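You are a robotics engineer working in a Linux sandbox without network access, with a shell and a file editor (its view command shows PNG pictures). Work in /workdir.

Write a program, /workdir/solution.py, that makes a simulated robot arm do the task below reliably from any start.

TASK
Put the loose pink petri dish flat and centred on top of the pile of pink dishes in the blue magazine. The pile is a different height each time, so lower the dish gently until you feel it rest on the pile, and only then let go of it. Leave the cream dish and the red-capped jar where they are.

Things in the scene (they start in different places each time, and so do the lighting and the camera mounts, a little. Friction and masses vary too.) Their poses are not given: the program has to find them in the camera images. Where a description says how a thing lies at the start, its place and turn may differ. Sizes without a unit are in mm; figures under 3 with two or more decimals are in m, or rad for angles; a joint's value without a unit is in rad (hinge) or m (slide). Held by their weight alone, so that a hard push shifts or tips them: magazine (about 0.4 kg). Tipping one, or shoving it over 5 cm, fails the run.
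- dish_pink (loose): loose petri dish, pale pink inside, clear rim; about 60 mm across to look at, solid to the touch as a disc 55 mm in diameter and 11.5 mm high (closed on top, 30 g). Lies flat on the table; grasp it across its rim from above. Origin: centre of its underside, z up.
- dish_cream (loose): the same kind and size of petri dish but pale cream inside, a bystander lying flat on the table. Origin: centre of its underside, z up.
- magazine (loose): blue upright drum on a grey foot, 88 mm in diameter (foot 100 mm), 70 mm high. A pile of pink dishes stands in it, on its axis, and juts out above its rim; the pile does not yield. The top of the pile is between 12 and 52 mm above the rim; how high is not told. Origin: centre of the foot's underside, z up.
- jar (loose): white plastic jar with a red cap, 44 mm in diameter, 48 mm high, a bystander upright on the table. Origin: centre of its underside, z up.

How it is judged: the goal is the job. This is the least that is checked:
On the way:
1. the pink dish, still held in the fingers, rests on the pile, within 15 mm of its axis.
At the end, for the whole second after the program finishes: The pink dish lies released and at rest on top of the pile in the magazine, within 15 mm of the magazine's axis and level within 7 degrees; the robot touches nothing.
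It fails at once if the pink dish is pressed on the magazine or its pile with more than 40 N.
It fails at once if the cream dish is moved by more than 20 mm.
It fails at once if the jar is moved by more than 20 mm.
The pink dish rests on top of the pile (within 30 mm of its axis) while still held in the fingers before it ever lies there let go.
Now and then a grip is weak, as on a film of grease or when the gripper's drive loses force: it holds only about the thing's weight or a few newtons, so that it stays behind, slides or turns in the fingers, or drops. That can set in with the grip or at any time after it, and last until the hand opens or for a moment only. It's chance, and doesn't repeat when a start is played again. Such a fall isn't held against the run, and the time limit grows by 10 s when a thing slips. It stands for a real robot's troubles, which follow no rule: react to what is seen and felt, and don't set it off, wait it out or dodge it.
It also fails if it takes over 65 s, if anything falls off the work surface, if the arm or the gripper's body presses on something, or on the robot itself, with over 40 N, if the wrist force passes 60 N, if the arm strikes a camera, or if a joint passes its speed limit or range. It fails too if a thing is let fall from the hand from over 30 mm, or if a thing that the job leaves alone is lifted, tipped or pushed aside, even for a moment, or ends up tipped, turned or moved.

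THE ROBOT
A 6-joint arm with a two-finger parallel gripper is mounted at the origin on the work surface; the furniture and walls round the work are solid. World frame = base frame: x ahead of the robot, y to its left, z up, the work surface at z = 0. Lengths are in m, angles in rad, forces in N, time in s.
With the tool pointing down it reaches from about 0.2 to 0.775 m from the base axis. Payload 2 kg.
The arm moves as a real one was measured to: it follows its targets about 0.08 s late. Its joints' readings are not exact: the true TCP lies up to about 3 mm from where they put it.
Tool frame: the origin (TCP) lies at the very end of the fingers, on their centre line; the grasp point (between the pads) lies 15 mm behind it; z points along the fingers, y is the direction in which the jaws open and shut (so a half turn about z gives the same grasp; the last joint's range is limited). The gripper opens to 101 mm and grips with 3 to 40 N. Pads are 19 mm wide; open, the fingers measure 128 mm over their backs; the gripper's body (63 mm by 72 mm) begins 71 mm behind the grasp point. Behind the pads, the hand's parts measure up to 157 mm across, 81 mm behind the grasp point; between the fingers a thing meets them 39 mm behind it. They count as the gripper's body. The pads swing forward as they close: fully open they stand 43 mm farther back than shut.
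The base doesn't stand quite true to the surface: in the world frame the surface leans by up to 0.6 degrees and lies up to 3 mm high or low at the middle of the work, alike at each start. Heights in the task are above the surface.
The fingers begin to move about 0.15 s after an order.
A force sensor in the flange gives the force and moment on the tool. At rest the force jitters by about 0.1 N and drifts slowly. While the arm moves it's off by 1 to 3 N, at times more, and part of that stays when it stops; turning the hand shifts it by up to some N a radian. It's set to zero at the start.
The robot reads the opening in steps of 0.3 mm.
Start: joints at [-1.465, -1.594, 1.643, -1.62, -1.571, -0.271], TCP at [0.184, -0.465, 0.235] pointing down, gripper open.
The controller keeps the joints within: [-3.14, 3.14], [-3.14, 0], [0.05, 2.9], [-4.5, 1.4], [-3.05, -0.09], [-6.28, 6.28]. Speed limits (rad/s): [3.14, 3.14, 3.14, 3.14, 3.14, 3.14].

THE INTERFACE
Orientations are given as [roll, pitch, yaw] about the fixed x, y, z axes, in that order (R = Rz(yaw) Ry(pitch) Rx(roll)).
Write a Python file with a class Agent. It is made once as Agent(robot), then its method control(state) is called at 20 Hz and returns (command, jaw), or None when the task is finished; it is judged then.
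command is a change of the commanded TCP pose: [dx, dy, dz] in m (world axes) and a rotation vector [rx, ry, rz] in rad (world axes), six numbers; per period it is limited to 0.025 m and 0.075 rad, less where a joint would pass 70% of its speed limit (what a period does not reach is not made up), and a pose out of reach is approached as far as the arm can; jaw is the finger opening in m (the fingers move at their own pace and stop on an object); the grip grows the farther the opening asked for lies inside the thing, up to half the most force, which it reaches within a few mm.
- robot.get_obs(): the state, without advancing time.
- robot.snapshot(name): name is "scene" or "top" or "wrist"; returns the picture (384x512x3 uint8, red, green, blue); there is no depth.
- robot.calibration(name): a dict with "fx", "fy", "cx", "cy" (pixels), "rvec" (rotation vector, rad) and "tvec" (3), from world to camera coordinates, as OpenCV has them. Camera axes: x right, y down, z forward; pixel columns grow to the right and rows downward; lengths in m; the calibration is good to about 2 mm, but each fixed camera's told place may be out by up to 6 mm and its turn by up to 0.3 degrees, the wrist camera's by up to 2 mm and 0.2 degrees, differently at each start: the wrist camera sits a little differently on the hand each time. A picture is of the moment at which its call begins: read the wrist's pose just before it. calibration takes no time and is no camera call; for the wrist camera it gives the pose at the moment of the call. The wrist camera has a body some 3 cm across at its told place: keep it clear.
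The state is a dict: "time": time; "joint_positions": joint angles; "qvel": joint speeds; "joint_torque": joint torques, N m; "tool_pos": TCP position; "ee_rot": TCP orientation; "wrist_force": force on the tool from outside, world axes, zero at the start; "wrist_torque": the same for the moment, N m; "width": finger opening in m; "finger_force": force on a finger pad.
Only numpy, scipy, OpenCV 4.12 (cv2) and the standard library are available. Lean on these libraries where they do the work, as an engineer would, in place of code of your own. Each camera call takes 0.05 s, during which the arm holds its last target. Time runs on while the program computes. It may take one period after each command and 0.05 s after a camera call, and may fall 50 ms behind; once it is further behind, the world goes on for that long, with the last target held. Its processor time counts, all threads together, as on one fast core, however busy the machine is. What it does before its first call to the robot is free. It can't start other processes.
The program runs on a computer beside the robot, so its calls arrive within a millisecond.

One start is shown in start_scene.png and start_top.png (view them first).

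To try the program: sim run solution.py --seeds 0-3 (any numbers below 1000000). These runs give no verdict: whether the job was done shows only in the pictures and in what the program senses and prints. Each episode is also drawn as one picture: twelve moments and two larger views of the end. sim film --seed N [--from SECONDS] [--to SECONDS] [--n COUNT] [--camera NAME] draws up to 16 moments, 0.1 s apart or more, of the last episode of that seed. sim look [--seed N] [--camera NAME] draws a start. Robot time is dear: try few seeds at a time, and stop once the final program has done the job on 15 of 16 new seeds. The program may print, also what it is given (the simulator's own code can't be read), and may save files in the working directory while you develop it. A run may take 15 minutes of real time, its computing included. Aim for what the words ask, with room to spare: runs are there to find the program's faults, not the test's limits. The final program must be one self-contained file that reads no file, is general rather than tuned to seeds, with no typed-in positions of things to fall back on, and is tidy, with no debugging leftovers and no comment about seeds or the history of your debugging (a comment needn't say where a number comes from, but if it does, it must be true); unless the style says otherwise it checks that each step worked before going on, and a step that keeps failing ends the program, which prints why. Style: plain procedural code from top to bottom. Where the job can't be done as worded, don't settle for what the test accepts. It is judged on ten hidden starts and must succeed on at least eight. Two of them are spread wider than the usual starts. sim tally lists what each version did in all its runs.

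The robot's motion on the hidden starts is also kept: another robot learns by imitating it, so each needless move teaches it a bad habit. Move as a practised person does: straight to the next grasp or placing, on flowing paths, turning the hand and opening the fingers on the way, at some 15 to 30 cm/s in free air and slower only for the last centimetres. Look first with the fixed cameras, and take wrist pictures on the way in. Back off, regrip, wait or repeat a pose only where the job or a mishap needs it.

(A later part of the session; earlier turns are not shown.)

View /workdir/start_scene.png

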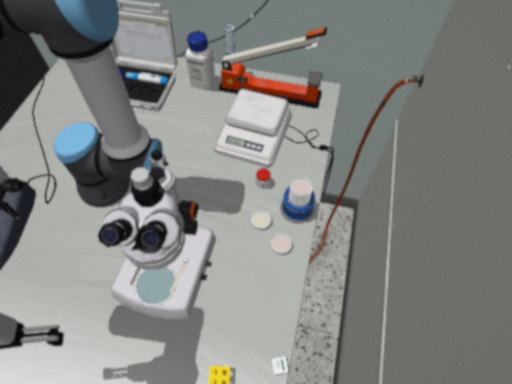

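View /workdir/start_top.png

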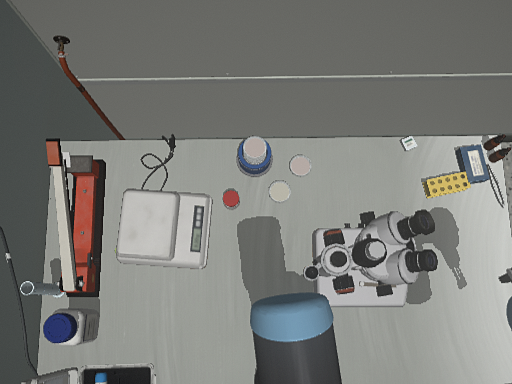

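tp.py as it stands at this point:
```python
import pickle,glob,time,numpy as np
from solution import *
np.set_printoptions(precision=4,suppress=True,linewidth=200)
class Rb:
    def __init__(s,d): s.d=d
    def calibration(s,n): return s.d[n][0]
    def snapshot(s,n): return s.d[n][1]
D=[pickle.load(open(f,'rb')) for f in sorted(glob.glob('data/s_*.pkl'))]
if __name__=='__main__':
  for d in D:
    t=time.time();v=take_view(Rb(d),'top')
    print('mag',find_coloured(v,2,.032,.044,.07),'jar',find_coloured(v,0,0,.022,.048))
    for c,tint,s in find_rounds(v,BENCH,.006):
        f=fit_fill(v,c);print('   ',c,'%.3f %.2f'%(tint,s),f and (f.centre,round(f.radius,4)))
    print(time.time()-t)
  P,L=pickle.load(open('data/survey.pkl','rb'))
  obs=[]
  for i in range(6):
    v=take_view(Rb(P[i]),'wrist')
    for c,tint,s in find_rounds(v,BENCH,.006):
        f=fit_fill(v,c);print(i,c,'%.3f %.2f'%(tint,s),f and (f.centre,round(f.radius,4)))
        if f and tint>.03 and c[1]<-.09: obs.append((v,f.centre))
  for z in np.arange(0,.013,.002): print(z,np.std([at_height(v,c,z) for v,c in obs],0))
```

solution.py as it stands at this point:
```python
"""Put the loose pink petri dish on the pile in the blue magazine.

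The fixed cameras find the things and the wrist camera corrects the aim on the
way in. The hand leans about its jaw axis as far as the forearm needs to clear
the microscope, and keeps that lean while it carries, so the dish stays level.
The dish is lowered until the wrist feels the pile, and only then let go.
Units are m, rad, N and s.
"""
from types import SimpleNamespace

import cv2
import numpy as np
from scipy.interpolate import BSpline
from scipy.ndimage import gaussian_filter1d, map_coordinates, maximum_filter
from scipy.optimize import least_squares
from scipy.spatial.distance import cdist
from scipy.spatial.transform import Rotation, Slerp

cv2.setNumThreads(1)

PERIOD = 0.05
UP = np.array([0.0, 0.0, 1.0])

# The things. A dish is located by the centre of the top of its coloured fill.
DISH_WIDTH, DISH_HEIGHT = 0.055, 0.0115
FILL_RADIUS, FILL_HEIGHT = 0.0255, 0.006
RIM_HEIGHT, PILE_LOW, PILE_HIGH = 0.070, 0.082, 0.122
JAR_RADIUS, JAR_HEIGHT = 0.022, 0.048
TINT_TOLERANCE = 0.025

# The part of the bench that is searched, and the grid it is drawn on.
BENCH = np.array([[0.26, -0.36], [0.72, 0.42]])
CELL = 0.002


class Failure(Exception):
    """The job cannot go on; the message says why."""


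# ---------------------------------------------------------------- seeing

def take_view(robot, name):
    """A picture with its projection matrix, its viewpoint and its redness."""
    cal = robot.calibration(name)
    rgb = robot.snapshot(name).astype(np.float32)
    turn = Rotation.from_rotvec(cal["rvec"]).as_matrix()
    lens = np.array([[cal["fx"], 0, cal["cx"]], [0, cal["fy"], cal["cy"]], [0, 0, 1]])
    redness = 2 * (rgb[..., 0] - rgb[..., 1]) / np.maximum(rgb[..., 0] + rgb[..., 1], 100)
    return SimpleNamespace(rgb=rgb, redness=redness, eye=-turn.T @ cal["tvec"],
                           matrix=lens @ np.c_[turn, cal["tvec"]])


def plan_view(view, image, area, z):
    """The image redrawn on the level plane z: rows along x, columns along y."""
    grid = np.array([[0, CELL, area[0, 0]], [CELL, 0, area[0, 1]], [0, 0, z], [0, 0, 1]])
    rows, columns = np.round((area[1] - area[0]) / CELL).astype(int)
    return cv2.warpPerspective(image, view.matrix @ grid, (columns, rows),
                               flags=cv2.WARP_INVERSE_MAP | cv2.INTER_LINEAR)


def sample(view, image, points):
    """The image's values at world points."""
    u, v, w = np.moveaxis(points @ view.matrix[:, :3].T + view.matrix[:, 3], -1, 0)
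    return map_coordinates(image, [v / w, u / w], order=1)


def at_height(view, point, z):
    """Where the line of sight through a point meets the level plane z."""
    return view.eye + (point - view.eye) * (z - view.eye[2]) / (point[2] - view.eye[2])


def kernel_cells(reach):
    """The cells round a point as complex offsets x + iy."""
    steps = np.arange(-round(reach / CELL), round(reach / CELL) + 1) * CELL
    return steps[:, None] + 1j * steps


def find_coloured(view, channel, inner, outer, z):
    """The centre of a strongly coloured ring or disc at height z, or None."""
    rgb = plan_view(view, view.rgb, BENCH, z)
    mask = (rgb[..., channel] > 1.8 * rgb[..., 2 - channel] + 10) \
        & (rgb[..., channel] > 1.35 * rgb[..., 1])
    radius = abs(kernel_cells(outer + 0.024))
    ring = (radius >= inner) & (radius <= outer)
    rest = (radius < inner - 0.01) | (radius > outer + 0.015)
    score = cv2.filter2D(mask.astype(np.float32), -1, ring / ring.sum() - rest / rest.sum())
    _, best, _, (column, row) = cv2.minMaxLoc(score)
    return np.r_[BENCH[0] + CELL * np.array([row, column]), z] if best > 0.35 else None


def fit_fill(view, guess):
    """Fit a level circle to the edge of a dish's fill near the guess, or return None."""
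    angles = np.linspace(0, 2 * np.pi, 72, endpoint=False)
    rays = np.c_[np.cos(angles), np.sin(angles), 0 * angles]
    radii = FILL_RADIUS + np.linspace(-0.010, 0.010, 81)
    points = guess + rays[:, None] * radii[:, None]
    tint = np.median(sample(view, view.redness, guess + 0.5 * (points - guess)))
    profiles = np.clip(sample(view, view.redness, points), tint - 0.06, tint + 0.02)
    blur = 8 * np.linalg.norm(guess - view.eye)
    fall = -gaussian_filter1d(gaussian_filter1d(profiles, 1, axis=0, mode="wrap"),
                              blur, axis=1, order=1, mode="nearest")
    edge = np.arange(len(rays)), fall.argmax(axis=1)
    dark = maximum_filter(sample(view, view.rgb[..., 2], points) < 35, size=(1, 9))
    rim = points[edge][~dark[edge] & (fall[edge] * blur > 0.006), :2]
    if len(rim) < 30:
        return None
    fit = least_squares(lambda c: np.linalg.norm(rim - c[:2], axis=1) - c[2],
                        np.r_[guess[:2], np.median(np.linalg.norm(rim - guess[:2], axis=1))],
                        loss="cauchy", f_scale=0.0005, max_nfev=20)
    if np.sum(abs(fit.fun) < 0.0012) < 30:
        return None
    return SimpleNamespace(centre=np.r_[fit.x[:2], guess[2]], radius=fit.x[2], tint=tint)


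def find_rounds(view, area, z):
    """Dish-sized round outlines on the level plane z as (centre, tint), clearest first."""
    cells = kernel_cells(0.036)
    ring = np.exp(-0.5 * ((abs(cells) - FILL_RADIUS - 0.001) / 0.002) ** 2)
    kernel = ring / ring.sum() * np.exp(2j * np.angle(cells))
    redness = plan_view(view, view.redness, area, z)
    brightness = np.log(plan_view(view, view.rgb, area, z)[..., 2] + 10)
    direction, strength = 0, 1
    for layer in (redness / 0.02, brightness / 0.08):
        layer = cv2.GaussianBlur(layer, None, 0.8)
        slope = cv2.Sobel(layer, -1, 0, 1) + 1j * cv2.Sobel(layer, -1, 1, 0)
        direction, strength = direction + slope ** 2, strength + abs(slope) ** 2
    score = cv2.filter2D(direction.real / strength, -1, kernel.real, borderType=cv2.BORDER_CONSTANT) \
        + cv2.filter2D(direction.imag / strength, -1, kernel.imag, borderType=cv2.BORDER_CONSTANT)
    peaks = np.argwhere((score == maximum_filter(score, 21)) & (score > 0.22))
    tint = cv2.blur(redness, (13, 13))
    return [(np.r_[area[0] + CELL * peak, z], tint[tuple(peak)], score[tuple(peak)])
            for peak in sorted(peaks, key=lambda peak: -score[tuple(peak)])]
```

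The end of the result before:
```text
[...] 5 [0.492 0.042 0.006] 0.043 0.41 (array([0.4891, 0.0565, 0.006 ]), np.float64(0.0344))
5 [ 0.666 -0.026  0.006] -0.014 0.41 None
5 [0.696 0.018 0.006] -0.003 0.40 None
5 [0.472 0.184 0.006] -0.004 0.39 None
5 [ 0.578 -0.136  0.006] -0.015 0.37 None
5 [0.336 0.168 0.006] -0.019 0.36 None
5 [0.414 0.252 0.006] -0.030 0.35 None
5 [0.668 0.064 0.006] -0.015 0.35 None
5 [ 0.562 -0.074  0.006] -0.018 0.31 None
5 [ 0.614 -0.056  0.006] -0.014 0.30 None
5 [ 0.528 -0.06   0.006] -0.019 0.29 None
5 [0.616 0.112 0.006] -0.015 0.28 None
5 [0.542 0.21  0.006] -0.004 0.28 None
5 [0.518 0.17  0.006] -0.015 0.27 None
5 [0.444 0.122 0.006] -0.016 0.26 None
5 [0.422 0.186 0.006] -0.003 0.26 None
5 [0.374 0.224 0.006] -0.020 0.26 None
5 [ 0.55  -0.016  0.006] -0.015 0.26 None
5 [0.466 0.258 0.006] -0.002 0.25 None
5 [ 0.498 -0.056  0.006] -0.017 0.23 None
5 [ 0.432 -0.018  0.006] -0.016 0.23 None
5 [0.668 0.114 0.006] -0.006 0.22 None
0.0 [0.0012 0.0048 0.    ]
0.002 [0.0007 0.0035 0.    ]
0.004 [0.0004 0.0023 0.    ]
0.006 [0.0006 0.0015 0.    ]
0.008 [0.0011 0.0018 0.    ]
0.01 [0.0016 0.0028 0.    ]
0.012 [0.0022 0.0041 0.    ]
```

```bash
cd /workdir; python3 - <<'E'
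s=open('solution.py').read()
s=s[:s.index('    peaks = np.argwhere')]
s=s.replace('0.0255, 0.006','0.0254, 0.0055').replace('TINT_TOLERANCE = 0.025\n','')
s=s.replace('''def find_rounds(view, area, z):
    """Dish-sized round outlines on the level plane z as (centre, tint), clearest first."""''','''def find_fills(view, area, z):
    """The fills of the dishes seen at about height z, clearest outline first."""''')
s=s.replace('''CELL = 0.002

''','''CELL = 0.002

# The fixed furniture beside the work, as rods (end, end, radius).
FURNITURE_RODS = [
    ((0.292, -0.155, 0.365), (0.292, -0.155, 0.340), 0.025),  # microscope: photo tube
    ((0.292, -0.155, 0.330), (0.292, -0.155, 0.300), 0.036),
    ((0.297, -0.190, 0.270), (0.297, -0.190, 0.190), 0.066),  # head
    ((0.335, -0.215, 0.315), (0.268, -0.222, 0.315), 0.045),
    ((0.338, -0.225, 0.325), (0.347, -0.262, 0.355), 0.028),  # eyepieces
    ((0.268, -0.230, 0.325), (0.272, -0.268, 0.355), 0.028),
    ((0.283, -0.097, 0.285), (0.283, -0.097, 0.070), 0.038),  # stand
    ((0.257, -0.042, 0.285), (0.262, -0.060, 0.220), 0.020),
    ((0.345, -0.107, 0.185), (0.230, -0.115, 0.185), 0.030),  # knobs
    ((0.375, -0.174, 0.245), (0.330, -0.178, 0.245), 0.020),
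    ((0.350, -0.110, 0.030), (0.350, -0.280, 0.030), 0.040),  # foot
    ((0.470, 0.220, 0.025), (0.320, 0.230, 0.025), 0.040),    # scales
    ((0.460, 0.290, 0.070), (0.330, 0.300, 0.070), 0.040),
]

# The arm (a UR5e) and the hand.
SHOULDER = np.array([0.0, 0.0, 0.1625])
UPPER_ARM, FOREARM, WRIST_OFFSET, WRIST_LINK, WRIST_TO_TCP = 0.425, 0.3922, 0.1333, 0.0997, 0.3326
HAND_RODS = [((0.0844, 0.020, -0.173), (0.040, 0.010, -0.190), 0.028)] + [  # camera
    rod for side in (-1, 1) for rod in (
        ((0, side * 0.041, -0.020), (0, side * 0.043, -0.040), 0.011),      # fingertip
        ((0, side * 0.052, -0.058), (0, side * 0.050, -0.100), 0.019),      # linkage
        ((0.02, side * 0.02, -0.100), (0.02, side * 0.02, -0.200), 0.021),  # body
        ((-0.02, side * 0.02, -0.100), (-0.02, side * 0.02, -0.200), 0.021))]
JAW_OPEN, JAW_GRIP = 0.072, 0.049
PAD_HALF_WIDTH = 0.0095
TIP_SETBACK = 0.009     # of the fingertips behind the TCP when they hold a dish
TIP_HEIGHT = 0.003      # of the fingertips' lowest corner above the dish's underside

FURNITURE_GAP, THING_GAP = 0.035, 0.015
SPEED, ACCELERATION, TURN_RATE = 0.28, 0.7, 1.1
FEEL_SPEED, FEEL_RANGE = 0.008, 0.008
TOUCH_FORCE, REST_FORCE, BUMP_FORCE = 2.0, 3.5, 12.0
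STIFFNESS = 12000.0     # N/m, of the arm pressing on something hard
ATTEMPTS = 4

''',1)
s+='''    peaks = np.argwhere((score == maximum_filter(score, 21)) & (score > 0.5))
    fills = [fit_fill(view, np.r_[area[0] + CELL * peak, z])
             for peak in sorted(peaks, key=lambda peak: -score[tuple(peak)])]
    return [fill for fill in fills
            if fill and abs(fill.radius - FILL_RADIUS) < 0.0035 and abs(fill.tint) < 0.25]


def around(point, reach):
    return np.array([point[:2] - reach, point[:2] + reach])


def apart(a, b):
    """The level distance between two points."""
    return np.linalg.norm(a[:2] - b[:2])


def underside(view, fill):
    """The centre of a dish's underside, its distance told by the size of its fill."""
    return view.eye + (fill.centre - view.eye) * FILL_RADIUS / fill.radius - FILL_HEIGHT * UP


def survey(robot):
    """Find the things with the two fixed cameras."""
    top, side = take_view(robot, "top"), take_view(robot, "scene")
    rim = find_coloured(top, 2, 0.032, 0.044, RIM_HEIGHT)
    jar = find_coloured(top, 0, 0.0, JAR_RADIUS, JAR_HEIGHT)
    if rim is None:
        raise Failure("the magazine is not to be seen")
    middle = np.r_[rim[:2], (PILE_LOW + PILE_HIGH) / 2 - DISH_HEIGHT + FILL_HEIGHT]
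    pile_top, pile_side = (find_fills(view, around(middle, 0.08), middle[2]) for view in (top, side))
    if not pile_top or not pile_side:
        raise Failure("the top of the pile is not to be seen")

    loose = [fill for fill in find_fills(top, BENCH, FILL_HEIGHT)
             if apart(at_height(top, fill.centre, middle[2]), middle) > 0.04]
    loose = sorted(loose[:2], key=lambda fill: -fill.tint)
    if not loose or (len(loose) == 1 and loose[0].tint < pile_top[0].tint - 0.025):
        raise Failure("the pink dish is not to be seen")
    dish = loose[0].centre

    # The pile's top lies where the two lines of sight meet. The loose dish, whose
    # height is known, shows by how much the two cameras disagree.
    dish_side = find_fills(side, around(dish, 0.06), FILL_HEIGHT)
    mismatch = dish - dish_side[0].centre if dish_side else np.zeros(3)
    heights = np.linspace(PILE_LOW, PILE_HIGH, 81) - DISH_HEIGHT + FILL_HEIGHT
    z = min(heights, key=lambda z: apart(at_height(top, pile_top[0].centre, z),
                                         at_height(side, pile_side[0].centre, z) + mismatch))
    return SimpleNamespace(
        dish=dish - FILL_HEIGHT * UP, jar=jar, cream=loose[1].centre if loose[1:] else None,
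        pile=at_height(top, pile_top[0].centre, z) + (DISH_HEIGHT - FILL_HEIGHT) * UP)


def sight_dish(arm, expected):
    """The underside of the dish that the wrist camera sees near the expected place, or None."""
    view = take_view(arm.robot, "wrist")
    fills = find_fills(view, around(expected, 0.06), expected[2] + FILL_HEIGHT)
    fill = fit_fill(view, fills[0].centre if fills else expected + FILL_HEIGHT * UP)
    if fill and np.linalg.norm(underside(view, fill) - expected) < 0.035:
        return underside(view, fill)
    return None


def sight_held(arm, expected):
    """Where the held dish's underside is from the TCP, or None."""
    tcp = arm.robot.get_obs()["tool_pos"]
    dish = sight_dish(arm, tcp + expected)
    return None if dish is None else dish - tcp


# -------------------------------------------------------------- planning

def balls(rods, count):
    """Rods as rows of balls: centres (..., n, 3) and radii (n)."""
    centres = [np.linspace(a, b, count, axis=-2) for a, b, _ in rods]
    return np.concatenate(centres, axis=-2), np.repeat([rod[2] for rod in rods], count)


def unit(vectors):
    return vectors / np.linalg.norm(vectors, axis=-1, keepdims=True)


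def arm_rods(tcps, rotations):
    """The forearm and the wrist for each TCP pose."""
    along = rotations.apply(UP)
    wrist = tcps - WRIST_TO_TCP * along
    pan = np.arctan2(wrist[:, 1], wrist[:, 0]) - np.arcsin(WRIST_OFFSET / np.hypot(*wrist[:, :2].T))
    left = np.c_[-np.sin(pan), np.cos(pan), 0 * pan]
    outward = unit(np.cross(along, left))
    knuckle = wrist - WRIST_LINK * outward
    forearm_end = knuckle - WRIST_OFFSET * left
    span = forearm_end - SHOULDER
    length = np.linalg.norm(span, axis=1, keepdims=True)
    ahead = np.minimum((UPPER_ARM ** 2 - FOREARM ** 2 + length ** 2) / (2 * length), UPPER_ARM)
    elbow = SHOULDER + (ahead * span + np.sqrt(UPPER_ARM ** 2 - ahead ** 2) * np.cross(span, left)) / length
    return [((elbow + forearm_end) / 2, forearm_end, 0.042),
            (elbow, (elbow + forearm_end) / 2, 0.045),
            (forearm_end - 0.025 * left, knuckle, 0.047),
            (knuckle - 0.025 * outward, wrist, 0.047),
            (wrist, wrist + 0.12 * along, 0.047)]


def gaps(things, tcps, rotations):
    """For each TCP pose, the robot's distance from the furniture and from the things."""
    local, hand_radii = balls(HAND_RODS, 4)
    hand = tcps[:, None] + local @ rotations.inv().as_matrix()
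    links, link_radii = balls(arm_rods(tcps, rotations), 6)
    body, radii = np.concatenate([hand, links], axis=1), np.r_[hand_radii, link_radii]
    centres, sizes = balls(FURNITURE_RODS, 4)
    reach = (cdist(body.reshape(-1, 3), centres) - sizes).min(axis=1)
    from_furniture = (reach.reshape(len(tcps), -1) - radii).min(axis=1)

    drums = [(things.pile, 0.030, things.pile[2]), (things.pile, 0.045, RIM_HEIGHT),
             (things.pile, 0.050, 0.010), (things.jar, JAR_RADIUS, JAR_HEIGHT),
             (things.cream, 0.030, DISH_HEIGHT)]
    from_things = np.full(len(tcps), np.inf)
    for axis, radius, height in drums:
        if axis is not None:
            out = np.stack([np.linalg.norm(hand[..., :2] - axis[:2], axis=2) - radius,
                            hand[..., 2] - height])
            distance = np.linalg.norm(np.maximum(out, 0), axis=0) + np.minimum(out.max(axis=0), 0)
            from_things = np.minimum(from_things, (distance - hand_radii).min(axis=1))
    return from_furniture, from_things


def grasp_offset(rotation):
    """From a dish's underside to the TCP that grasps it with the hand turned so."""
    across, along = rotation.apply([1.0, 0, 0]), rotation.apply(UP)
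    to_tips = 0.010 * along * (1 - UP) + (TIP_HEIGHT + PAD_HALF_WIDTH * abs(across)) * UP
    return to_tips + TIP_SETBACK * along


def choose_grasp(arm, things):
    """The hand's orientation: as upright and as little turned as the surroundings allow."""
    turns, leans = (np.radians(grid.ravel()) for grid in
                    np.meshgrid(np.arange(-180, 180, 10), np.arange(0, 37, 4)))
    yaws = arm.rotation.as_euler("xyz")[2] + turns
    rotations = Rotation.from_euler("xyz", np.c_[np.full_like(yaws, np.pi), -leans, yaws])
    offsets = grasp_offset(rotations)
    furniture, neighbours = gaps(things, things.dish + offsets, rotations)
    furniture = np.minimum(furniture, gaps(things, things.pile + offsets, rotations)[0])
    shortfall = np.maximum(1 - furniture / FURNITURE_GAP, 0) ** 2 \\
        + np.maximum(1 - neighbours / THING_GAP, 0) ** 2
    best = np.argmin(leans + 0.12 * abs(turns) + 4 * shortfall)
    if furniture[best] < 0.005 or neighbours[best] < 0:
        raise Failure("there is no room to grasp the dish where it lies")
    return rotations[best]


def plan_path(arm, points, rotation, end_speed=0.0):
    """Poses, one a period, on a smooth curve that the points pull along and that ends at the last."""
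    points = np.array([arm.position, *points])
    degree = min(3, len(points) - 1)
    knots = np.r_[[0] * degree, np.linspace(0, 1, len(points) - degree + 1), [1] * degree]
    curve = BSpline(knots, points, degree)(0.5 - 0.5 * np.cos(np.linspace(0, np.pi, 300)))
    pieces = np.linalg.norm(np.diff(curve, axis=0), axis=1) + 1e-9
    gone = np.r_[0, np.cumsum(pieces)]
    left = gone[-1] - gone
    bend = np.linalg.norm(np.gradient(np.gradient(curve, gone, axis=0), gone, axis=0), axis=1)
    limit = np.minimum(np.sqrt(ACCELERATION / (bend + 1e-6)), np.minimum(SPEED, 0.02 + 4 * left))
    limit[0], limit[-1] = 0.0, end_speed
    speed = np.sqrt((limit ** 2 + 2 * ACCELERATION * abs(gone[:, None] - gone)).min(axis=1))
    times = np.r_[0, np.cumsum(2 * pieces / (speed[1:] + speed[:-1]))]

    # The turn takes the first three quarters of the time.
    duration = max(times[-1], 2 * (rotation * arm.rotation.inv()).magnitude() / TURN_RATE)
    shares = np.linspace(0, 1, int(np.ceil(duration / PERIOD)) + 1)[1:]
    tcps = np.stack([np.interp(shares * times[-1], times, axis) for axis in curve.T], axis=1)
    turned = np.minimum(shares / 0.75, 1)
    turning = Slerp([0, 1], Rotation.concatenate([arm.rotation, rotation]))
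    return tcps, turning(np.minimum(turned ** 2 * (3 - 2 * turned), 1))


def first_clear_path(arm, things, routes, rotation, end_speed=0.0):
    """The first route that is no tighter on the way than it must be at its ends."""
    tried = []
    for points in routes:
        path = plan_path(arm, points, rotation, end_speed)
        furniture, neighbours = gaps(things, *path)
        if all(gap.min() > min(wanted, gap[0], gap[-1]) - 0.002
               for gap, wanted in ((furniture, FURNITURE_GAP), (neighbours, THING_GAP))):
            return path
        tried.append((min(furniture.min(), neighbours.min()), path))
    room, path = max(tried, key=lambda entry: entry[0])
    if room < 0:
        raise Failure("there is no free path for the arm")
    return path


def path_from_above(arm, things, goal, rotation):
    """A path that comes down on the goal, swinging out round the microscope as far as it must."""
    start = arm.position
    over = goal + min(0.10, 0.02 + apart(start, goal)) * UP
    routes = []
    for swing in np.arange(0, 0.25, 0.03):
        bulge = swing * np.array([1.0, 0.0, 0.5])
        routes.append([start + 0.25 * (over - start) + bulge * (1 - UP) - [0, 0.4 * swing, 0],
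                       start + 0.75 * (over - start) + bulge * [0.5, 0, 1],
                       over, (over + 2 * goal) / 3, goal])
    return first_clear_path(arm, things, routes, rotation)


def path_to_pile(arm, things, held):
    """An arc that takes the held dish clear over the pile's edge and ends just above it."""
    start, goal = arm.position, things.pile + FEEL_RANGE * UP - held
    headroom = min(0.035, 0.3 * apart(start, goal))
    routes = []
    for extra in (0.0, 0.02, 0.04):
        z = goal[2] + headroom + extra
        routes.append([np.r_[start[:2], (start[2] + z) / 2], np.r_[start[:2], z],
                       np.r_[goal[:2], z], goal + 0.5 * headroom * UP, goal])
    return first_clear_path(arm, things, routes, arm.rotation, FEEL_SPEED)


# ---------------------------------------------------------------- moving

def step(arm, position, rotation=None):
    """Command one period's motion."""
    rotation = arm.rotation if rotation is None else rotation
    command = np.r_[position - arm.position, (rotation * arm.rotation.inv()).as_rotvec()]
    arm.position, arm.rotation = position, rotation
    yield command, arm.jaw


def wait(arm, seconds):
    for _ in range(round(seconds / PERIOD)):
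        yield from step(arm, arm.position)


def towards(value, target, most):
    """The value moved towards the target by a third of the way, but no more than the most."""
    change = (target - value) / 3
    return value + change * min(1, most / (np.linalg.norm(change) + 1e-12))


def bumped(arm, resting):
    return np.linalg.norm(arm.state["wrist_force"] - resting) > BUMP_FORCE


def holding(arm):
    return abs(arm.state["width"] - DISH_WIDTH) < 0.003


def follow(arm, path):
    """Run along a path through free air."""
    for position, rotation in zip(*path):
        yield from step(arm, position, rotation)
        if np.linalg.norm(arm.state["wrist_force"]) > 3 * BUMP_FORCE:
            raise Failure("the hand ran into something")


def rise(arm, height):
    yield from follow(arm, plan_path(arm, [arm.position + height * UP], arm.rotation))


def open_hand(arm):
    arm.jaw = JAW_OPEN
    for _ in range(40):
        if arm.state["width"] > JAW_OPEN - 0.006:
            return
        yield from wait(arm, PERIOD)
    raise Failure("the fingers do not open")


# ------------------------------------------------------------- the steps
# Each step returns None when it has worked, or else what went wrong.

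def reach_dish(arm, things, align):
    """Bring the open fingers down round the dish, correcting the aim from wrist pictures.

    With align, the dish still lies where the survey saw it, so its correction is
    the fixed camera's error and applies to the other things too.
    """
    rotation = choose_grasp(arm, things)
    planned = things.dish
    tcps, rotations = path_from_above(arm, things, planned + grasp_offset(rotation), rotation)
    arm.jaw = JAW_OPEN
    looks, seen, correction = [0.13, 0.05], False, np.zeros(3)
    resting = arm.state["wrist_force"]
    for tcp, turn in zip(tcps, rotations):
        if looks and np.linalg.norm(tcp - tcps[-1]) < looks[0]:
            looks.pop(0)
            dish = sight_dish(arm, things.dish)
            if dish is not None:
                print("sight", dish, dish - things.dish)
                for other in (things.pile, things.cream, things.jar):
                    if align and other is not None:
                        other[:2] += dish[:2] - things.dish[:2]
                things.dish, seen = dish, True
            if not looks and not seen:
                return "the wrist camera did not see the dish"
        correction = towards(correction, things.dish - planned, 0.002)
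        yield from step(arm, tcp + correction, turn)
        if bumped(arm, resting):
            yield from step(arm, arm.state["tool_pos"] + 0.002 * UP)
            return "the hand touched something on its way to the dish"
        resting = 0.9 * resting + 0.1 * arm.state["wrist_force"]
    return None


def grip_dish(arm):
    """Close on the dish, giving way upwards if the swinging fingertips meet the bench."""
    arm.jaw = JAW_GRIP
    resting = arm.state["wrist_force"][2]
    firm = 0
    for _ in range(30):
        push = arm.state["wrist_force"][2] - resting
        yield from step(arm, arm.position + (push > 5) * min(push / STIFFNESS, 0.001) * UP)
        firm = firm + 1 if holding(arm) and arm.state["finger_force"] > 8 else 0
        if firm == 2:
            return None
    return "the fingers got no firm hold of the dish"


def carry_dish(arm, things):
    """Carry the dish to just above the pile, checking how it sits in the fingers."""
    planned = arm.held = sight_held(arm, -grasp_offset(arm.rotation))
    if planned is None:
        return "the dish is not to be seen between the fingers"
    print("held", planned + grasp_offset(arm.rotation))
    tcps, _ = path_to_pile(arm, things, planned)
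    checked, correction = False, np.zeros(3)
    resting = arm.state["wrist_force"]
    for tcp in tcps:
        if not checked and np.linalg.norm(tcp - tcps[-1]) < 0.025:
            checked, arm.held = True, sight_held(arm, planned)
            if arm.held is None:
                return "the dish turned in the fingers"
            print("held2", arm.held - planned)
        correction = towards(correction, planned - arm.held, 0.003)
        yield from step(arm, tcp + correction)
        if not holding(arm):
            return "the dish slipped out of the fingers"
        if bumped(arm, resting):
            yield from step(arm, arm.state["tool_pos"] + 0.004 * UP)
            if apart(tcp, tcps[-1]) > 0.003:
                return "the dish touched something on its way to the pile"
            yield from wait(arm, 0.2)
            break
        resting = 0.9 * resting + 0.1 * arm.state["wrist_force"]
    return None


def lower_dish(arm, surface):
    """Creep down until the dish rests, lightly pressed, on a surface at about that height."""
    free = [arm.state["wrist_force"][2]]
    pressed = 0
    while pressed < 5:
        if not holding(arm):
            return "the dish slipped out of the fingers"
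        if arm.position[2] + arm.held[2] < surface - 0.015:
            return "nothing was felt under the dish"
        push = arm.state["wrist_force"][2] - np.median(free[-10:])
        if push < TOUCH_FORCE:
            free.append(arm.state["wrist_force"][2])
            pressed, z = 0, arm.position[2] - FEEL_SPEED * PERIOD
        elif pressed == 0:
            # The target runs ahead of the arm: take back all but a light pressure.
            pressed, z = 1, arm.state["tool_pos"][2] - REST_FORCE / STIFFNESS
        else:
            pressed, z = pressed + 1, arm.position[2]
        yield from step(arm, np.r_[arm.position[:2], z])
    return None


def release_dish(arm, things):
    """Let go, lift the hand clear and see that the dish stays on the pile."""
    print("pile z err", arm.state["tool_pos"][2] + arm.held[2] - things.pile[2])
    things.pile[2] = arm.state["tool_pos"][2] + arm.held[2]
    yield from open_hand(arm)
    yield from rise(arm, 0.045)
    dish = sight_dish(arm, things.pile)
    if dish is None or apart(dish, things.pile) > 0.008 or abs(dish[2] - things.pile[2]) > 0.007:
        return "the dish did not stay centred on the pile"
    print(f"The dish rests on the pile, {1000 * apart(dish, things.pile):.1f} mm from its "
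          f"estimated axis.", dish - things.pile)
    return None


def recover(arm, things):
    raise Failure("todo")
    yield


def job(arm):
    things = survey(arm.robot)
    for attempt in range(ATTEMPTS):
        if attempt:
            yield from recover(arm, things)
        mishap = ((yield from reach_dish(arm, things, align=attempt == 0))
                  or (yield from grip_dish(arm))
                  or (yield from carry_dish(arm, things))
                  or (yield from lower_dish(arm, things.pile[2]))
                  or (yield from release_dish(arm, things)))
        if not mishap:
            return
        print(f"Attempt {attempt + 1}: {mishap}.")
    raise Failure(f"{ATTEMPTS} attempts failed, the last because {mishap}")


class Agent:
    def __init__(self, robot):
        state = robot.get_obs()
        self.arm = SimpleNamespace(
            robot=robot, state=state, position=np.array(state["tool_pos"]), jaw=state["width"],
            rotation=Rotation.from_euler("xyz", state["ee_rot"]), held=None)
        self.job = job(self.arm)

    def control(self, state):
        self.arm.state = state
        try:
            return next(self.job, None)
        except Failure as failure:
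            print(f"Stopped: {failure}.")
            return None
'''
open('solution.py','w').write(s)
E
cat > tp2.py <<'E'
from tp import *
for d in D:
    t=time.time();th=survey(Rb(d));t1=time.time()
    arm=SimpleNamespace(position=d['st']['tool_pos'],rotation=Rotation.from_euler('xyz',d['st']['ee_rot']))
    R=choose_grasp(arm,th);t2=time.time();p=path_from_above(arm,th,th.dish+grasp_offset(R),R);t3=time.time()
    g=gaps(th,*p)
    arm.position,arm.rotation=p[0][-1],R
    q=path_to_pile(arm,th,-grasp_offset(R));h=gaps(th,*q)
    u=q[0]-grasp_offset(R); cl=[x[2]-th.pile[2] for x in u if .02<apart(x,th.pile)<.06]
    print(th.dish[:2],th.pile,th.cream is not None,np.degrees(R.as_euler('xyz')[1:]).round(),'gaps',np.array([g[0].min(),g[0][-1],g[1].min(),h[0].min(),h[1].min(),min(cl)]).round(3),len(p[0]),len(q[0]),'%.2f %.2f %.2f'%(t1-t,t2-t1,t3-t2))
print(p[0][::5])
E
python3 tp2.py
```

```text
[ 0.4978 -0.0359] [0.5778 0.2521 0.1185] True [ -16. -108.] gaps [0.033 0.033 0.041 0.034 0.016 0.034] 68 45 0.08 0.04 0.03
[ 0.5531 -0.0597] [0.5128 0.1261 0.093 ] True [ -12. -108.] gaps [0.033 0.033 0.043 0.033 0.015 0.038] 64 37 0.07 0.03 0.02
[ 0.5292 -0.1142] [0.4967 0.0582 0.1045] True [ -24. -148.] gaps [0.035 0.035 0.015 0.035 0.015 0.038] 61 37 0.06 0.03 0.02
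[ 0.5622 -0.0698] [0.5162 0.0543 0.084 ] True [ -12. -118.] gaps [0.033 0.033 0.025 0.033 0.015 0.039] 64 33 0.07 0.03 0.02
[0.4868 0.0671] [0.5863 0.1956 0.0855] True [ -8. -98.] gaps [0.038 0.038 0.015 0.039 0.015 0.038] 75 35 0.06 0.03 0.03
[0.5446 0.0469] [0.589  0.1762 0.109 ] True [  0. -68.] gaps [0.039 0.047 0.046 0.048 0.014 0.039] 71 35 0.06 0.03 0.03
[ 0.4862 -0.1237] [0.5395 0.1183 0.1215] True [ -32. -118.] gaps [0.035 0.036 0.032 0.037 0.017 0.037] 61 42 0.06 0.03 0.02
[ 0.5096 -0.001 ] [0.5784 0.1436 0.094 ] True [  -8. -108.] gaps [0.034 0.034 0.061 0.035 0.015 0.039] 70 35 0.06 0.03 0.03
[0.5637 0.0111] [0.5988 0.1624 0.112 ] True [  0. -68.] gaps [0.034 0.034 0.033 0.034 0.014 0.039] 70 36 0.06 0.03 0.03
[0.4197 0.0064] [0.518  0.1104 0.117 ] True [ -24. -118.] gaps [0.022 0.033 0.02  0.034 0.016 0.039] 70 36 0.07 0.03 0.03
[ 0.5201 -0.0459] [0.5968 0.1565 0.1045] True [ -16. -108.] gaps [0.041 0.041 0.039 0.041 0.016 0.038] 66 39 0.06 0.03 0.02
[ 0.4723 -0.0495] [0.5616 0.1111 0.088 ] True [ -20. -118.] gaps [0.033 0.033 0.021 0.033 0.016 0.038] 66 36 0.06 0.03 0.03
[[ 0.1849 -0.4649  0.2349]
 [ 0.2148 -0.4623  0.2313]
 [ 0.2796 -0.452   0.2242]
 [ 0.3458 -0.4319  0.2181]
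 [ 0.4062 -0.398   0.2139]
 [ 0.4532 -0.3471  0.2119]
 [ 0.4794 -0.283   0.2105]
 [ 0.4878 -0.2142  0.205 ]
 [ 0.4879 -0.1478  0.1851]
 [ 0.481  -0.0943  0.1422]
 [ 0.472  -0.0639  0.0807]
 [ 0.4693 -0.0557  0.0272]
 [ 0.4692 -0.0552  0.0055]
 [ 0.4692 -0.0552 -0.0022]]
```

```bash
cd /workdir; mkdir -p logs; cat > wrap.txt <<'E'

import pickle as _pk
np.set_printoptions(precision=4,suppress=True,linewidth=200)
class _Rb:
    def __init__(s,r): s.r=r; s.pics=[]
    def get_obs(s): return s.r.get_obs()
    def calibration(s,n): return s.r.calibration(n)
    def snapshot(s,n):
        st,c=s.r.get_obs(),s.r.calibration(n); im=s.r.snapshot(n); s.pics.append((n,c,im,st)); return im
_A=Agent
class Agent(_A):
    def __init__(s,r):
        s.rb=_Rb(r); s.log=[]; s.tag='%05d'%(abs(r.calibration('top')['tvec'][0])*1e8%1e5); super().__init__(s.rb)
    def control(s,st):
        o=super().control(st)
        g=s.job.gi_yieldfrom
        s.log.append((st,s.arm.position.copy(),s.arm.jaw,g and g.__name__))
        if o is None or len(s.log)%40==0: _pk.dump((s.log,s.rb.pics),open('/workdir/logs/%s.pkl'%s.tag,'wb'))
        if len(s.log)==1: print('log',s.tag)
        if o is None: print('lean/yaw',np.degrees(st['ee_rot'][1:]).round())
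        return o
E
cat > go.sh <<'E'
cd /workdir; cat solution.py wrap.txt $2 > dev.py; sim run dev.py --seeds $1
E
sh go.sh 0-2
```

```text
seed 0: ran (10.44 s, 0.09 s of it while the program computed)
  peaks (forces smoothed over 0.04 s; joint_speed as a share of its limit): {'wrist_N': 7.2, 'joint_speed': 0.31}
  printed:
    log 36664
    sight [ 0.4931 -0.0367  0.0032] [-0.0047 -0.0008  0.0032]
    sight [ 0.4929 -0.0366  0.0033] [-0.0002  0.0002  0.0001]
    held [-0.0007  0.     -0.0011]
    held2 [-0.  0.  0.]
    pile z err -0.001991032367664236
    The dish rests on the pile, 0.4 mm from its estimated axis. [0.0003 0.0003 0.0001]
    lean/yaw [ -16. -108.]
seed 1: ran (9.39 s, 0.09 s of it while the program computed)
  peaks (forces smoothed over 0.04 s; joint_speed as a share of its limit): {'wrist_N': 9.68, 'joint_speed': 0.33}
  printed:
    log 90087
    sight [ 0.5578 -0.0686  0.0019] [ 0.0047 -0.0089  0.0019]
    sight [ 0.5575 -0.0691  0.0038] [-0.0004 -0.0004  0.0019]
    held [ 0.0012 -0.0004 -0.0016]
    held2 [ 0.  0. -0.]
    pile z err 0.0016414977791430474
    The dish rests on the pile, 0.2 mm from its estimated axis. [0.0002 0.0001 0.0004]
    lean/yaw [ -12. -108.]
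seed 2: ran (9.23 s, 0.08 s of it while the program computed)
  peaks (forces smoothed over 0.04 s; joint_speed as a share of its limit): {'wrist_N': 10.35, 'joint_speed': 0.51}
  printed:
    log 90108
    sight [ 0.5225 -0.1149  0.0017] [-0.0065 -0.0007  0.0017]
    sight [ 0.5222 -0.1152  0.0016] [-0.0003 -0.0003 -0.    ]
    held [-0.0005  0.0002  0.    ]
    held2 [ 0.  0. -0.]
    pile z err 0.0016524126979525766
    The dish rests on the pile, 0.3 mm from its estimated axis. [ 0.0003  0.     -0.    ]
    lean/yaw [ -24. -148.]
seed 0 drawn, picture: /workdir/pics/film_16_0.png
seed 1 drawn, picture: /workdir/pics/film_16_1.png
seed 2 drawn, picture: /workdir/pics/film_16_2.png
3 run
```

View /workdir/pics/film_16_2.png

```bash
cd /workdir; cat > show.py <<'E'
import sys,pickle,cv2,numpy as np
rows=[]
for t in sys.argv[1:]:
    L,P=pickle.load(open('logs/%s.pkl'%t,'rb'))
    ims=[]
    for n,c,im,st in P[2:]:
        im=cv2.resize(im[...,::-1],(384,288),interpolation=cv2.INTER_AREA);cv2.putText(im,'%s %.2f'%(t,st['time']),(3,15),0,.5,(0,0,255));ims.append(im)
    while len(ims)%5: ims.append(ims[0]*0)
    rows+=[np.hstack(ims[i:i+5]) for i in range(0,len(ims),5)]
cv2.imwrite('m.png',np.vstack(rows))
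E
cat > tr.py <<'E'
import sys,pickle,numpy as np
np.set_printoptions(precision=1,suppress=True,floatmode='fixed')
L,P=pickle.load(open('logs/%s.pkl'%sys.argv[1],'rb'))
for st,p,j,n in L[::int(sys.argv[4]) if sys.argv[4:] else 1]:
    if float(sys.argv[2])<=st['time']<=float(sys.argv[3]): print('%.2f'%st['time'],(n or '')[:7],st['tool_pos']*1e3,'%.1f'%(p[2]*1e3),st['wrist_force'],'%.1f %.1f'%(st['width']*1e3,st['finger_force']))
E
python3 show.py 36664 90087 90108; python3 tr.py 90108 3 4.4; echo; python3 tr.py 90108 5.5 10
```

View /workdir/m.png

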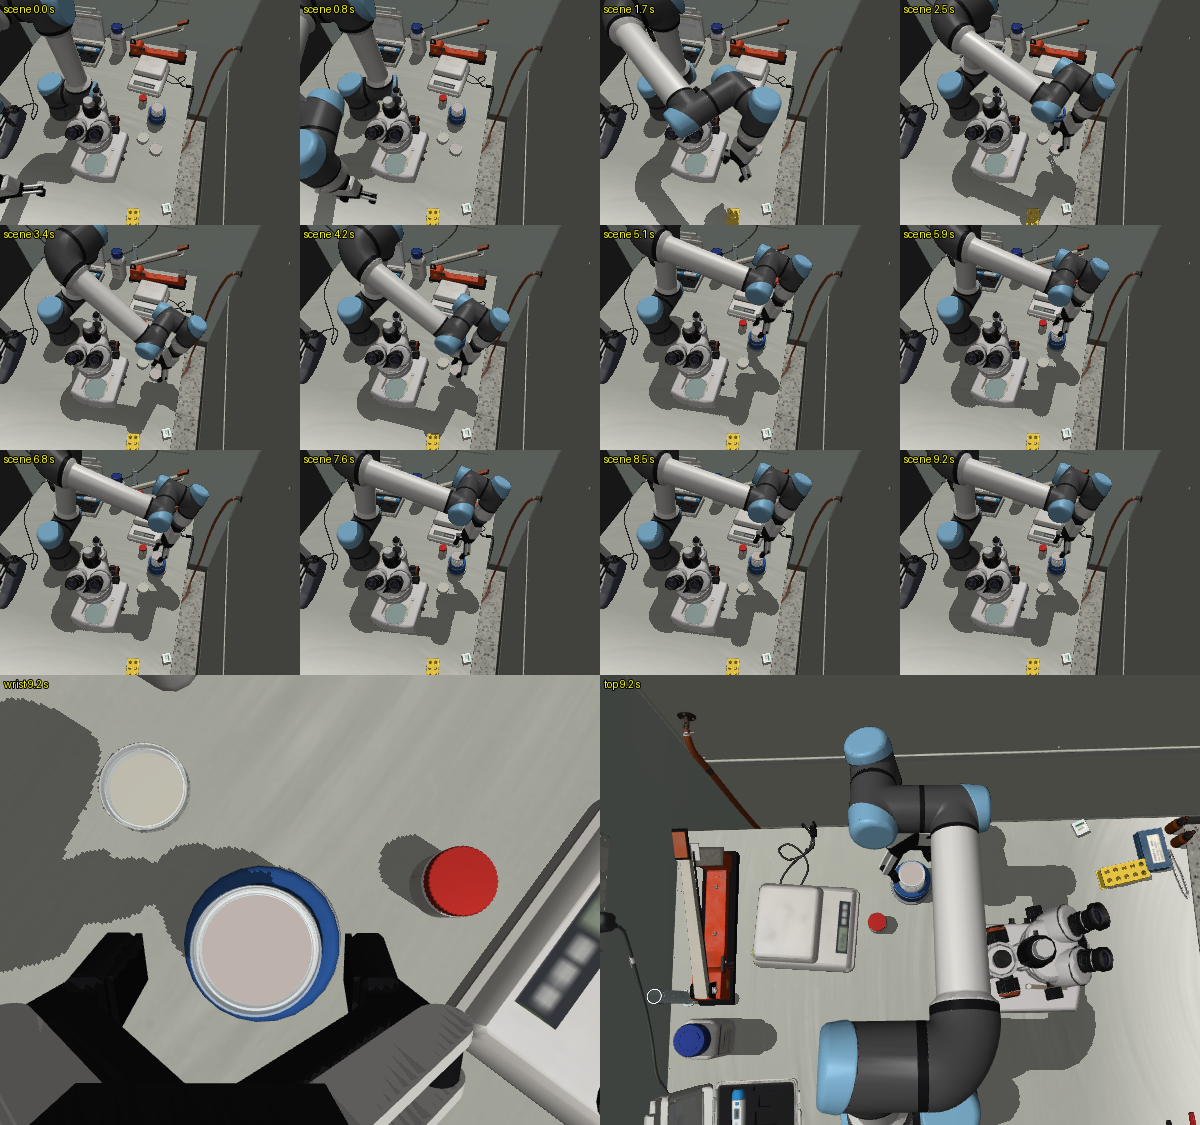

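```text
3.03 reach_d [ 515.6 -119.2   16.3] 7.9 [-1.2 -1.2  0.6] 71.9 0.0
3.08 reach_d [ 515.6 -119.2   12.5] 5.7 [-1.1 -0.9  0.4] 71.9 0.0
3.13 reach_d [ 515.6 -119.2    9.4] 3.8 [-1.3 -0.6  0.8] 71.9 0.0
3.18 reach_d [ 515.6 -119.2    6.9] 2.3 [-1.0 -1.1  1.0] 71.9 0.0
3.23 reach_d [ 515.6 -119.2    4.8] 1.0 [-1.3 -1.7  0.6] 71.9 0.0
3.28 reach_d [ 515.6 -119.2    3.1] 0.3 [-1.1 -0.9  0.4] 71.9 0.0
3.33 grip_di [ 515.6 -119.2    1.7] 0.3 [-1.0 -1.0  0.8] 71.9 0.0
3.38 grip_di [ 515.6 -119.2    0.7] 0.3 [-1.0 -1.0  0.7] 71.9 0.0
3.43 grip_di [ 515.6 -119.2    0.3] 0.3 [-0.9 -0.8  0.6] 71.9 0.0
3.48 grip_di [ 515.6 -119.2    0.2] 0.3 [-0.9 -0.7  0.8] 71.9 0.0
3.53 grip_di [ 515.7 -119.3    0.3] 0.3 [-0.7 -1.0  0.3] 67.0 0.0
3.58 grip_di [ 515.7 -119.2    0.3] 0.3 [-1.2 -1.2  0.4] 60.8 0.0
3.63 grip_di [ 515.7 -119.3    0.3] 0.9 [-0.8  2.1  7.8] 54.5 6.7
3.68 grip_di [ 515.8 -119.3    0.6] 0.9 [-1.4 -0.8  3.9] 53.7 19.5
3.73 carry_d [ 515.7 -119.3    0.7] 1.7 [-1.4 -1.1  0.4] 53.7 20.5
3.83 carry_d [ 515.7 -119.2    0.9] 4.2 [-1.5 -0.8  0.3] 53.7 20.5
3.88 carry_d [ 515.6 -119.2    1.5] 8.4 [-1.5 -0.7  0.0] 53.7 20.5
3.93 carry_d [ 515.5 -119.2    3.2] 14.3 [-1.1 -0.6 -0.6] 53.7 20.5
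3.98 carry_d [ 515.4 -119.2    6.5] 21.8 [-0.8 -0.2 -1.3] 53.7 20.5
4.03 carry_d [ 515.4 -119.2   11.5] 31.1 [-0.2 -1.2 -1.8] 53.7 20.5
4.08 carry_d [ 515.4 -119.1   18.2] 42.0 [-1.1 -1.6 -1.4] 53.7 20.5
4.13 carry_d [ 515.4 -119.1   26.6] 54.6 [-1.9 -1.3 -1.3] 53.7 20.5
4.18 carry_d [ 515.4 -119.0   36.6] 68.2 [-3.3 -0.4 -0.6] 53.7 20.5
4.23 carry_d [ 515.4 -118.7   48.3] 81.8 [-1.6 -0.8 -0.9] 53.7 20.5
4.28 carry_d [ 515.4 -118.0   61.3] 94.4 [-0.3 -0.2 -0.4] 53.7 20.5
4.33 carry_d [ 515.3 -116.8   74.8] 105.0 [-0.2 -1.1 -0.4] 53.7 20.5
4.38 carry_d [ 515.0 -114.8   87.7] 113.6 [-2.1 -1.4  0.2] 53.7 20.5

5.53 carry_d [483.6  53.0 118.6] 113.9 [-2.1 -0.6  0.3] 53.7 20.5
5.58 carry_d [483.5  53.0 116.4] 112.6 [-2.3 -0.1  0.7] 53.7 20.5
5.63 carry_d [483.6  53.1 114.7] 111.6 [-1.6 -0.8  0.5] 53.7 20.5
5.68 lower_d [483.6  53.1 113.3] 111.2 [-1.1 -1.2  0.3] 53.7 20.5
5.73 lower_d [483.5  53.1 112.2] 110.8 [-1.1 -1.3  0.5] 53.7 20.5
5.78 lower_d [483.5  53.1 111.5] 110.4 [-1.4 -0.7  1.1] 53.7 20.5
5.83 lower_d [483.6  53.1 111.0] 110.0 [-1.4 -0.9  1.0] 53.7 20.5
5.88 lower_d [483.6  53.1 110.6] 109.6 [-1.2 -1.3  0.7] 53.7 20.5
5.93 lower_d [483.6  53.1 110.2] 109.2 [-1.8 -1.0  0.6] 53.7 20.5
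5.98 lower_d [483.6  53.1 109.8] 108.8 [-1.6 -0.7  0.7] 53.7 20.5
6.03 lower_d [483.6  53.1 109.4] 108.4 [-1.6 -0.3  0.8] 53.7 20.5
6.08 lower_d [483.6  53.1 109.0] 108.0 [-1.6 -0.7  0.4] 53.7 20.5
6.13 lower_d [483.6  53.1 108.6] 107.6 [-1.4 -0.6  0.5] 53.7 20.5
6.18 lower_d [483.6  53.1 108.2] 107.2 [-1.4 -0.4  0.5] 53.7 20.5
6.23 lower_d [483.6  53.1 107.8] 106.8 [-1.0 -0.9  0.5] 53.7 20.5
6.28 lower_d [483.6  53.1 107.4] 106.4 [-1.2 -1.0  0.3] 53.7 20.5
6.33 lower_d [483.6  53.1 107.0] 106.0 [-0.8 -1.2  0.2] 53.7 20.5
6.38 lower_d [483.6  53.1 106.6] 105.6 [-1.2 -1.0  0.3] 53.7 20.5
6.43 lower_d [483.6  53.1 106.2] 105.2 [-1.1 -1.0  0.5] 53.7 20.5
6.48 lower_d [483.6  53.1 105.8] 104.8 [-1.5 -0.8  0.4] 53.7 20.5
6.53 lower_d [483.6  53.1 105.4] 104.4 [-1.0 -1.2  0.5] 53.7 20.5
6.58 lower_d [483.6  53.0 105.2] 105.0 [-2.6 -0.0  9.7] 53.7 21.1
6.63 lower_d [483.6  53.0 105.2] 105.0 [-3.4  0.4 12.1] 53.7 21.3
6.68 lower_d [483.6  53.1 105.3] 105.0 [-3.0 -0.2  6.9] 53.7 20.9
6.73 lower_d [483.6  53.1 105.3] 105.0 [-2.7 -0.5  6.5] 53.7 20.9
6.78 lower_d [483.6  53.1 105.3] 105.0 [-2.7 -0.6  6.5] 53.7 20.9
6.83 release [483.6  53.0 105.3] 105.0 [-2.7 -0.2  6.7] 53.7 20.9
6.88 release [483.6  53.1 105.3] 105.0 [-2.5 -0.3  6.5] 53.7 20.9
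6.93 release [483.6  53.1 105.3] 105.0 [-2.5 -0.4  6.8] 53.7 20.9
6.98 release [483.6  53.1 105.3] 105.0 [-2.5 -0.2  6.6] 53.7 20.9
7.03 release [483.6  53.1 105.1] 105.0 [-1.7 -0.8  0.8] 58.8 0.0
7.08 release [483.6  53.1 105.0] 105.0 [-1.8 -0.8  1.0] 65.0 0.0
7.13 release [483.6  53.1 105.0] 105.7 [-1.6 -1.1  1.0] 71.0 0.0
7.18 release [483.6  53.1 105.0] 108.1 [-1.9 -1.0  0.7] 71.9 0.0
7.23 release [483.5  53.1 105.5] 112.0 [-1.9 -1.2  0.2] 71.9 0.0
7.28 release [483.4  53.1 107.2] 117.4 [-1.9 -1.2  0.2] 71.9 0.0
7.33 release [483.4  53.1 110.3] 123.8 [-1.7 -0.3 -1.4] 71.9 0.0
7.38 release [483.4  53.1 114.9] 129.2 [-1.5 -0.7 -0.8] 71.9 0.0
7.43 release [483.5  53.1 120.6] 133.6 [-1.4 -1.5  0.5] 71.9 0.0
7.48 release [483.6  53.1 126.2] 137.3 [-1.4 -0.9  0.1] 71.9 0.0
7.53 release [483.7  53.1 131.2] 140.3 [-0.9 -1.3  0.7] 71.9 0.0
7.58 release [483.7  53.1 135.3] 142.8 [-0.9 -1.0  0.9] 71.9 0.0
7.63 release [483.7  53.1 138.7] 144.9 [-1.4 -0.9 -0.1] 71.9 0.0
7.68 release [483.7  53.1 141.5] 146.6 [-1.4 -1.6  0.2] 71.9 0.0
7.73 release [483.7  53.1 143.8] 148.1 [-1.5 -0.8 -0.2] 71.9 0.0
7.78 release [483.7  53.1 145.7] 149.3 [-2.2 -0.5 -0.2] 71.9 0.0
7.83 release [483.6  53.1 147.3] 150.0 [-1.4 -1.5  0.1] 71.9 0.0
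7.88  [483.6  53.1 148.6] 150.0 [-1.7 -1.4  0.1] 71.9 0.0
```

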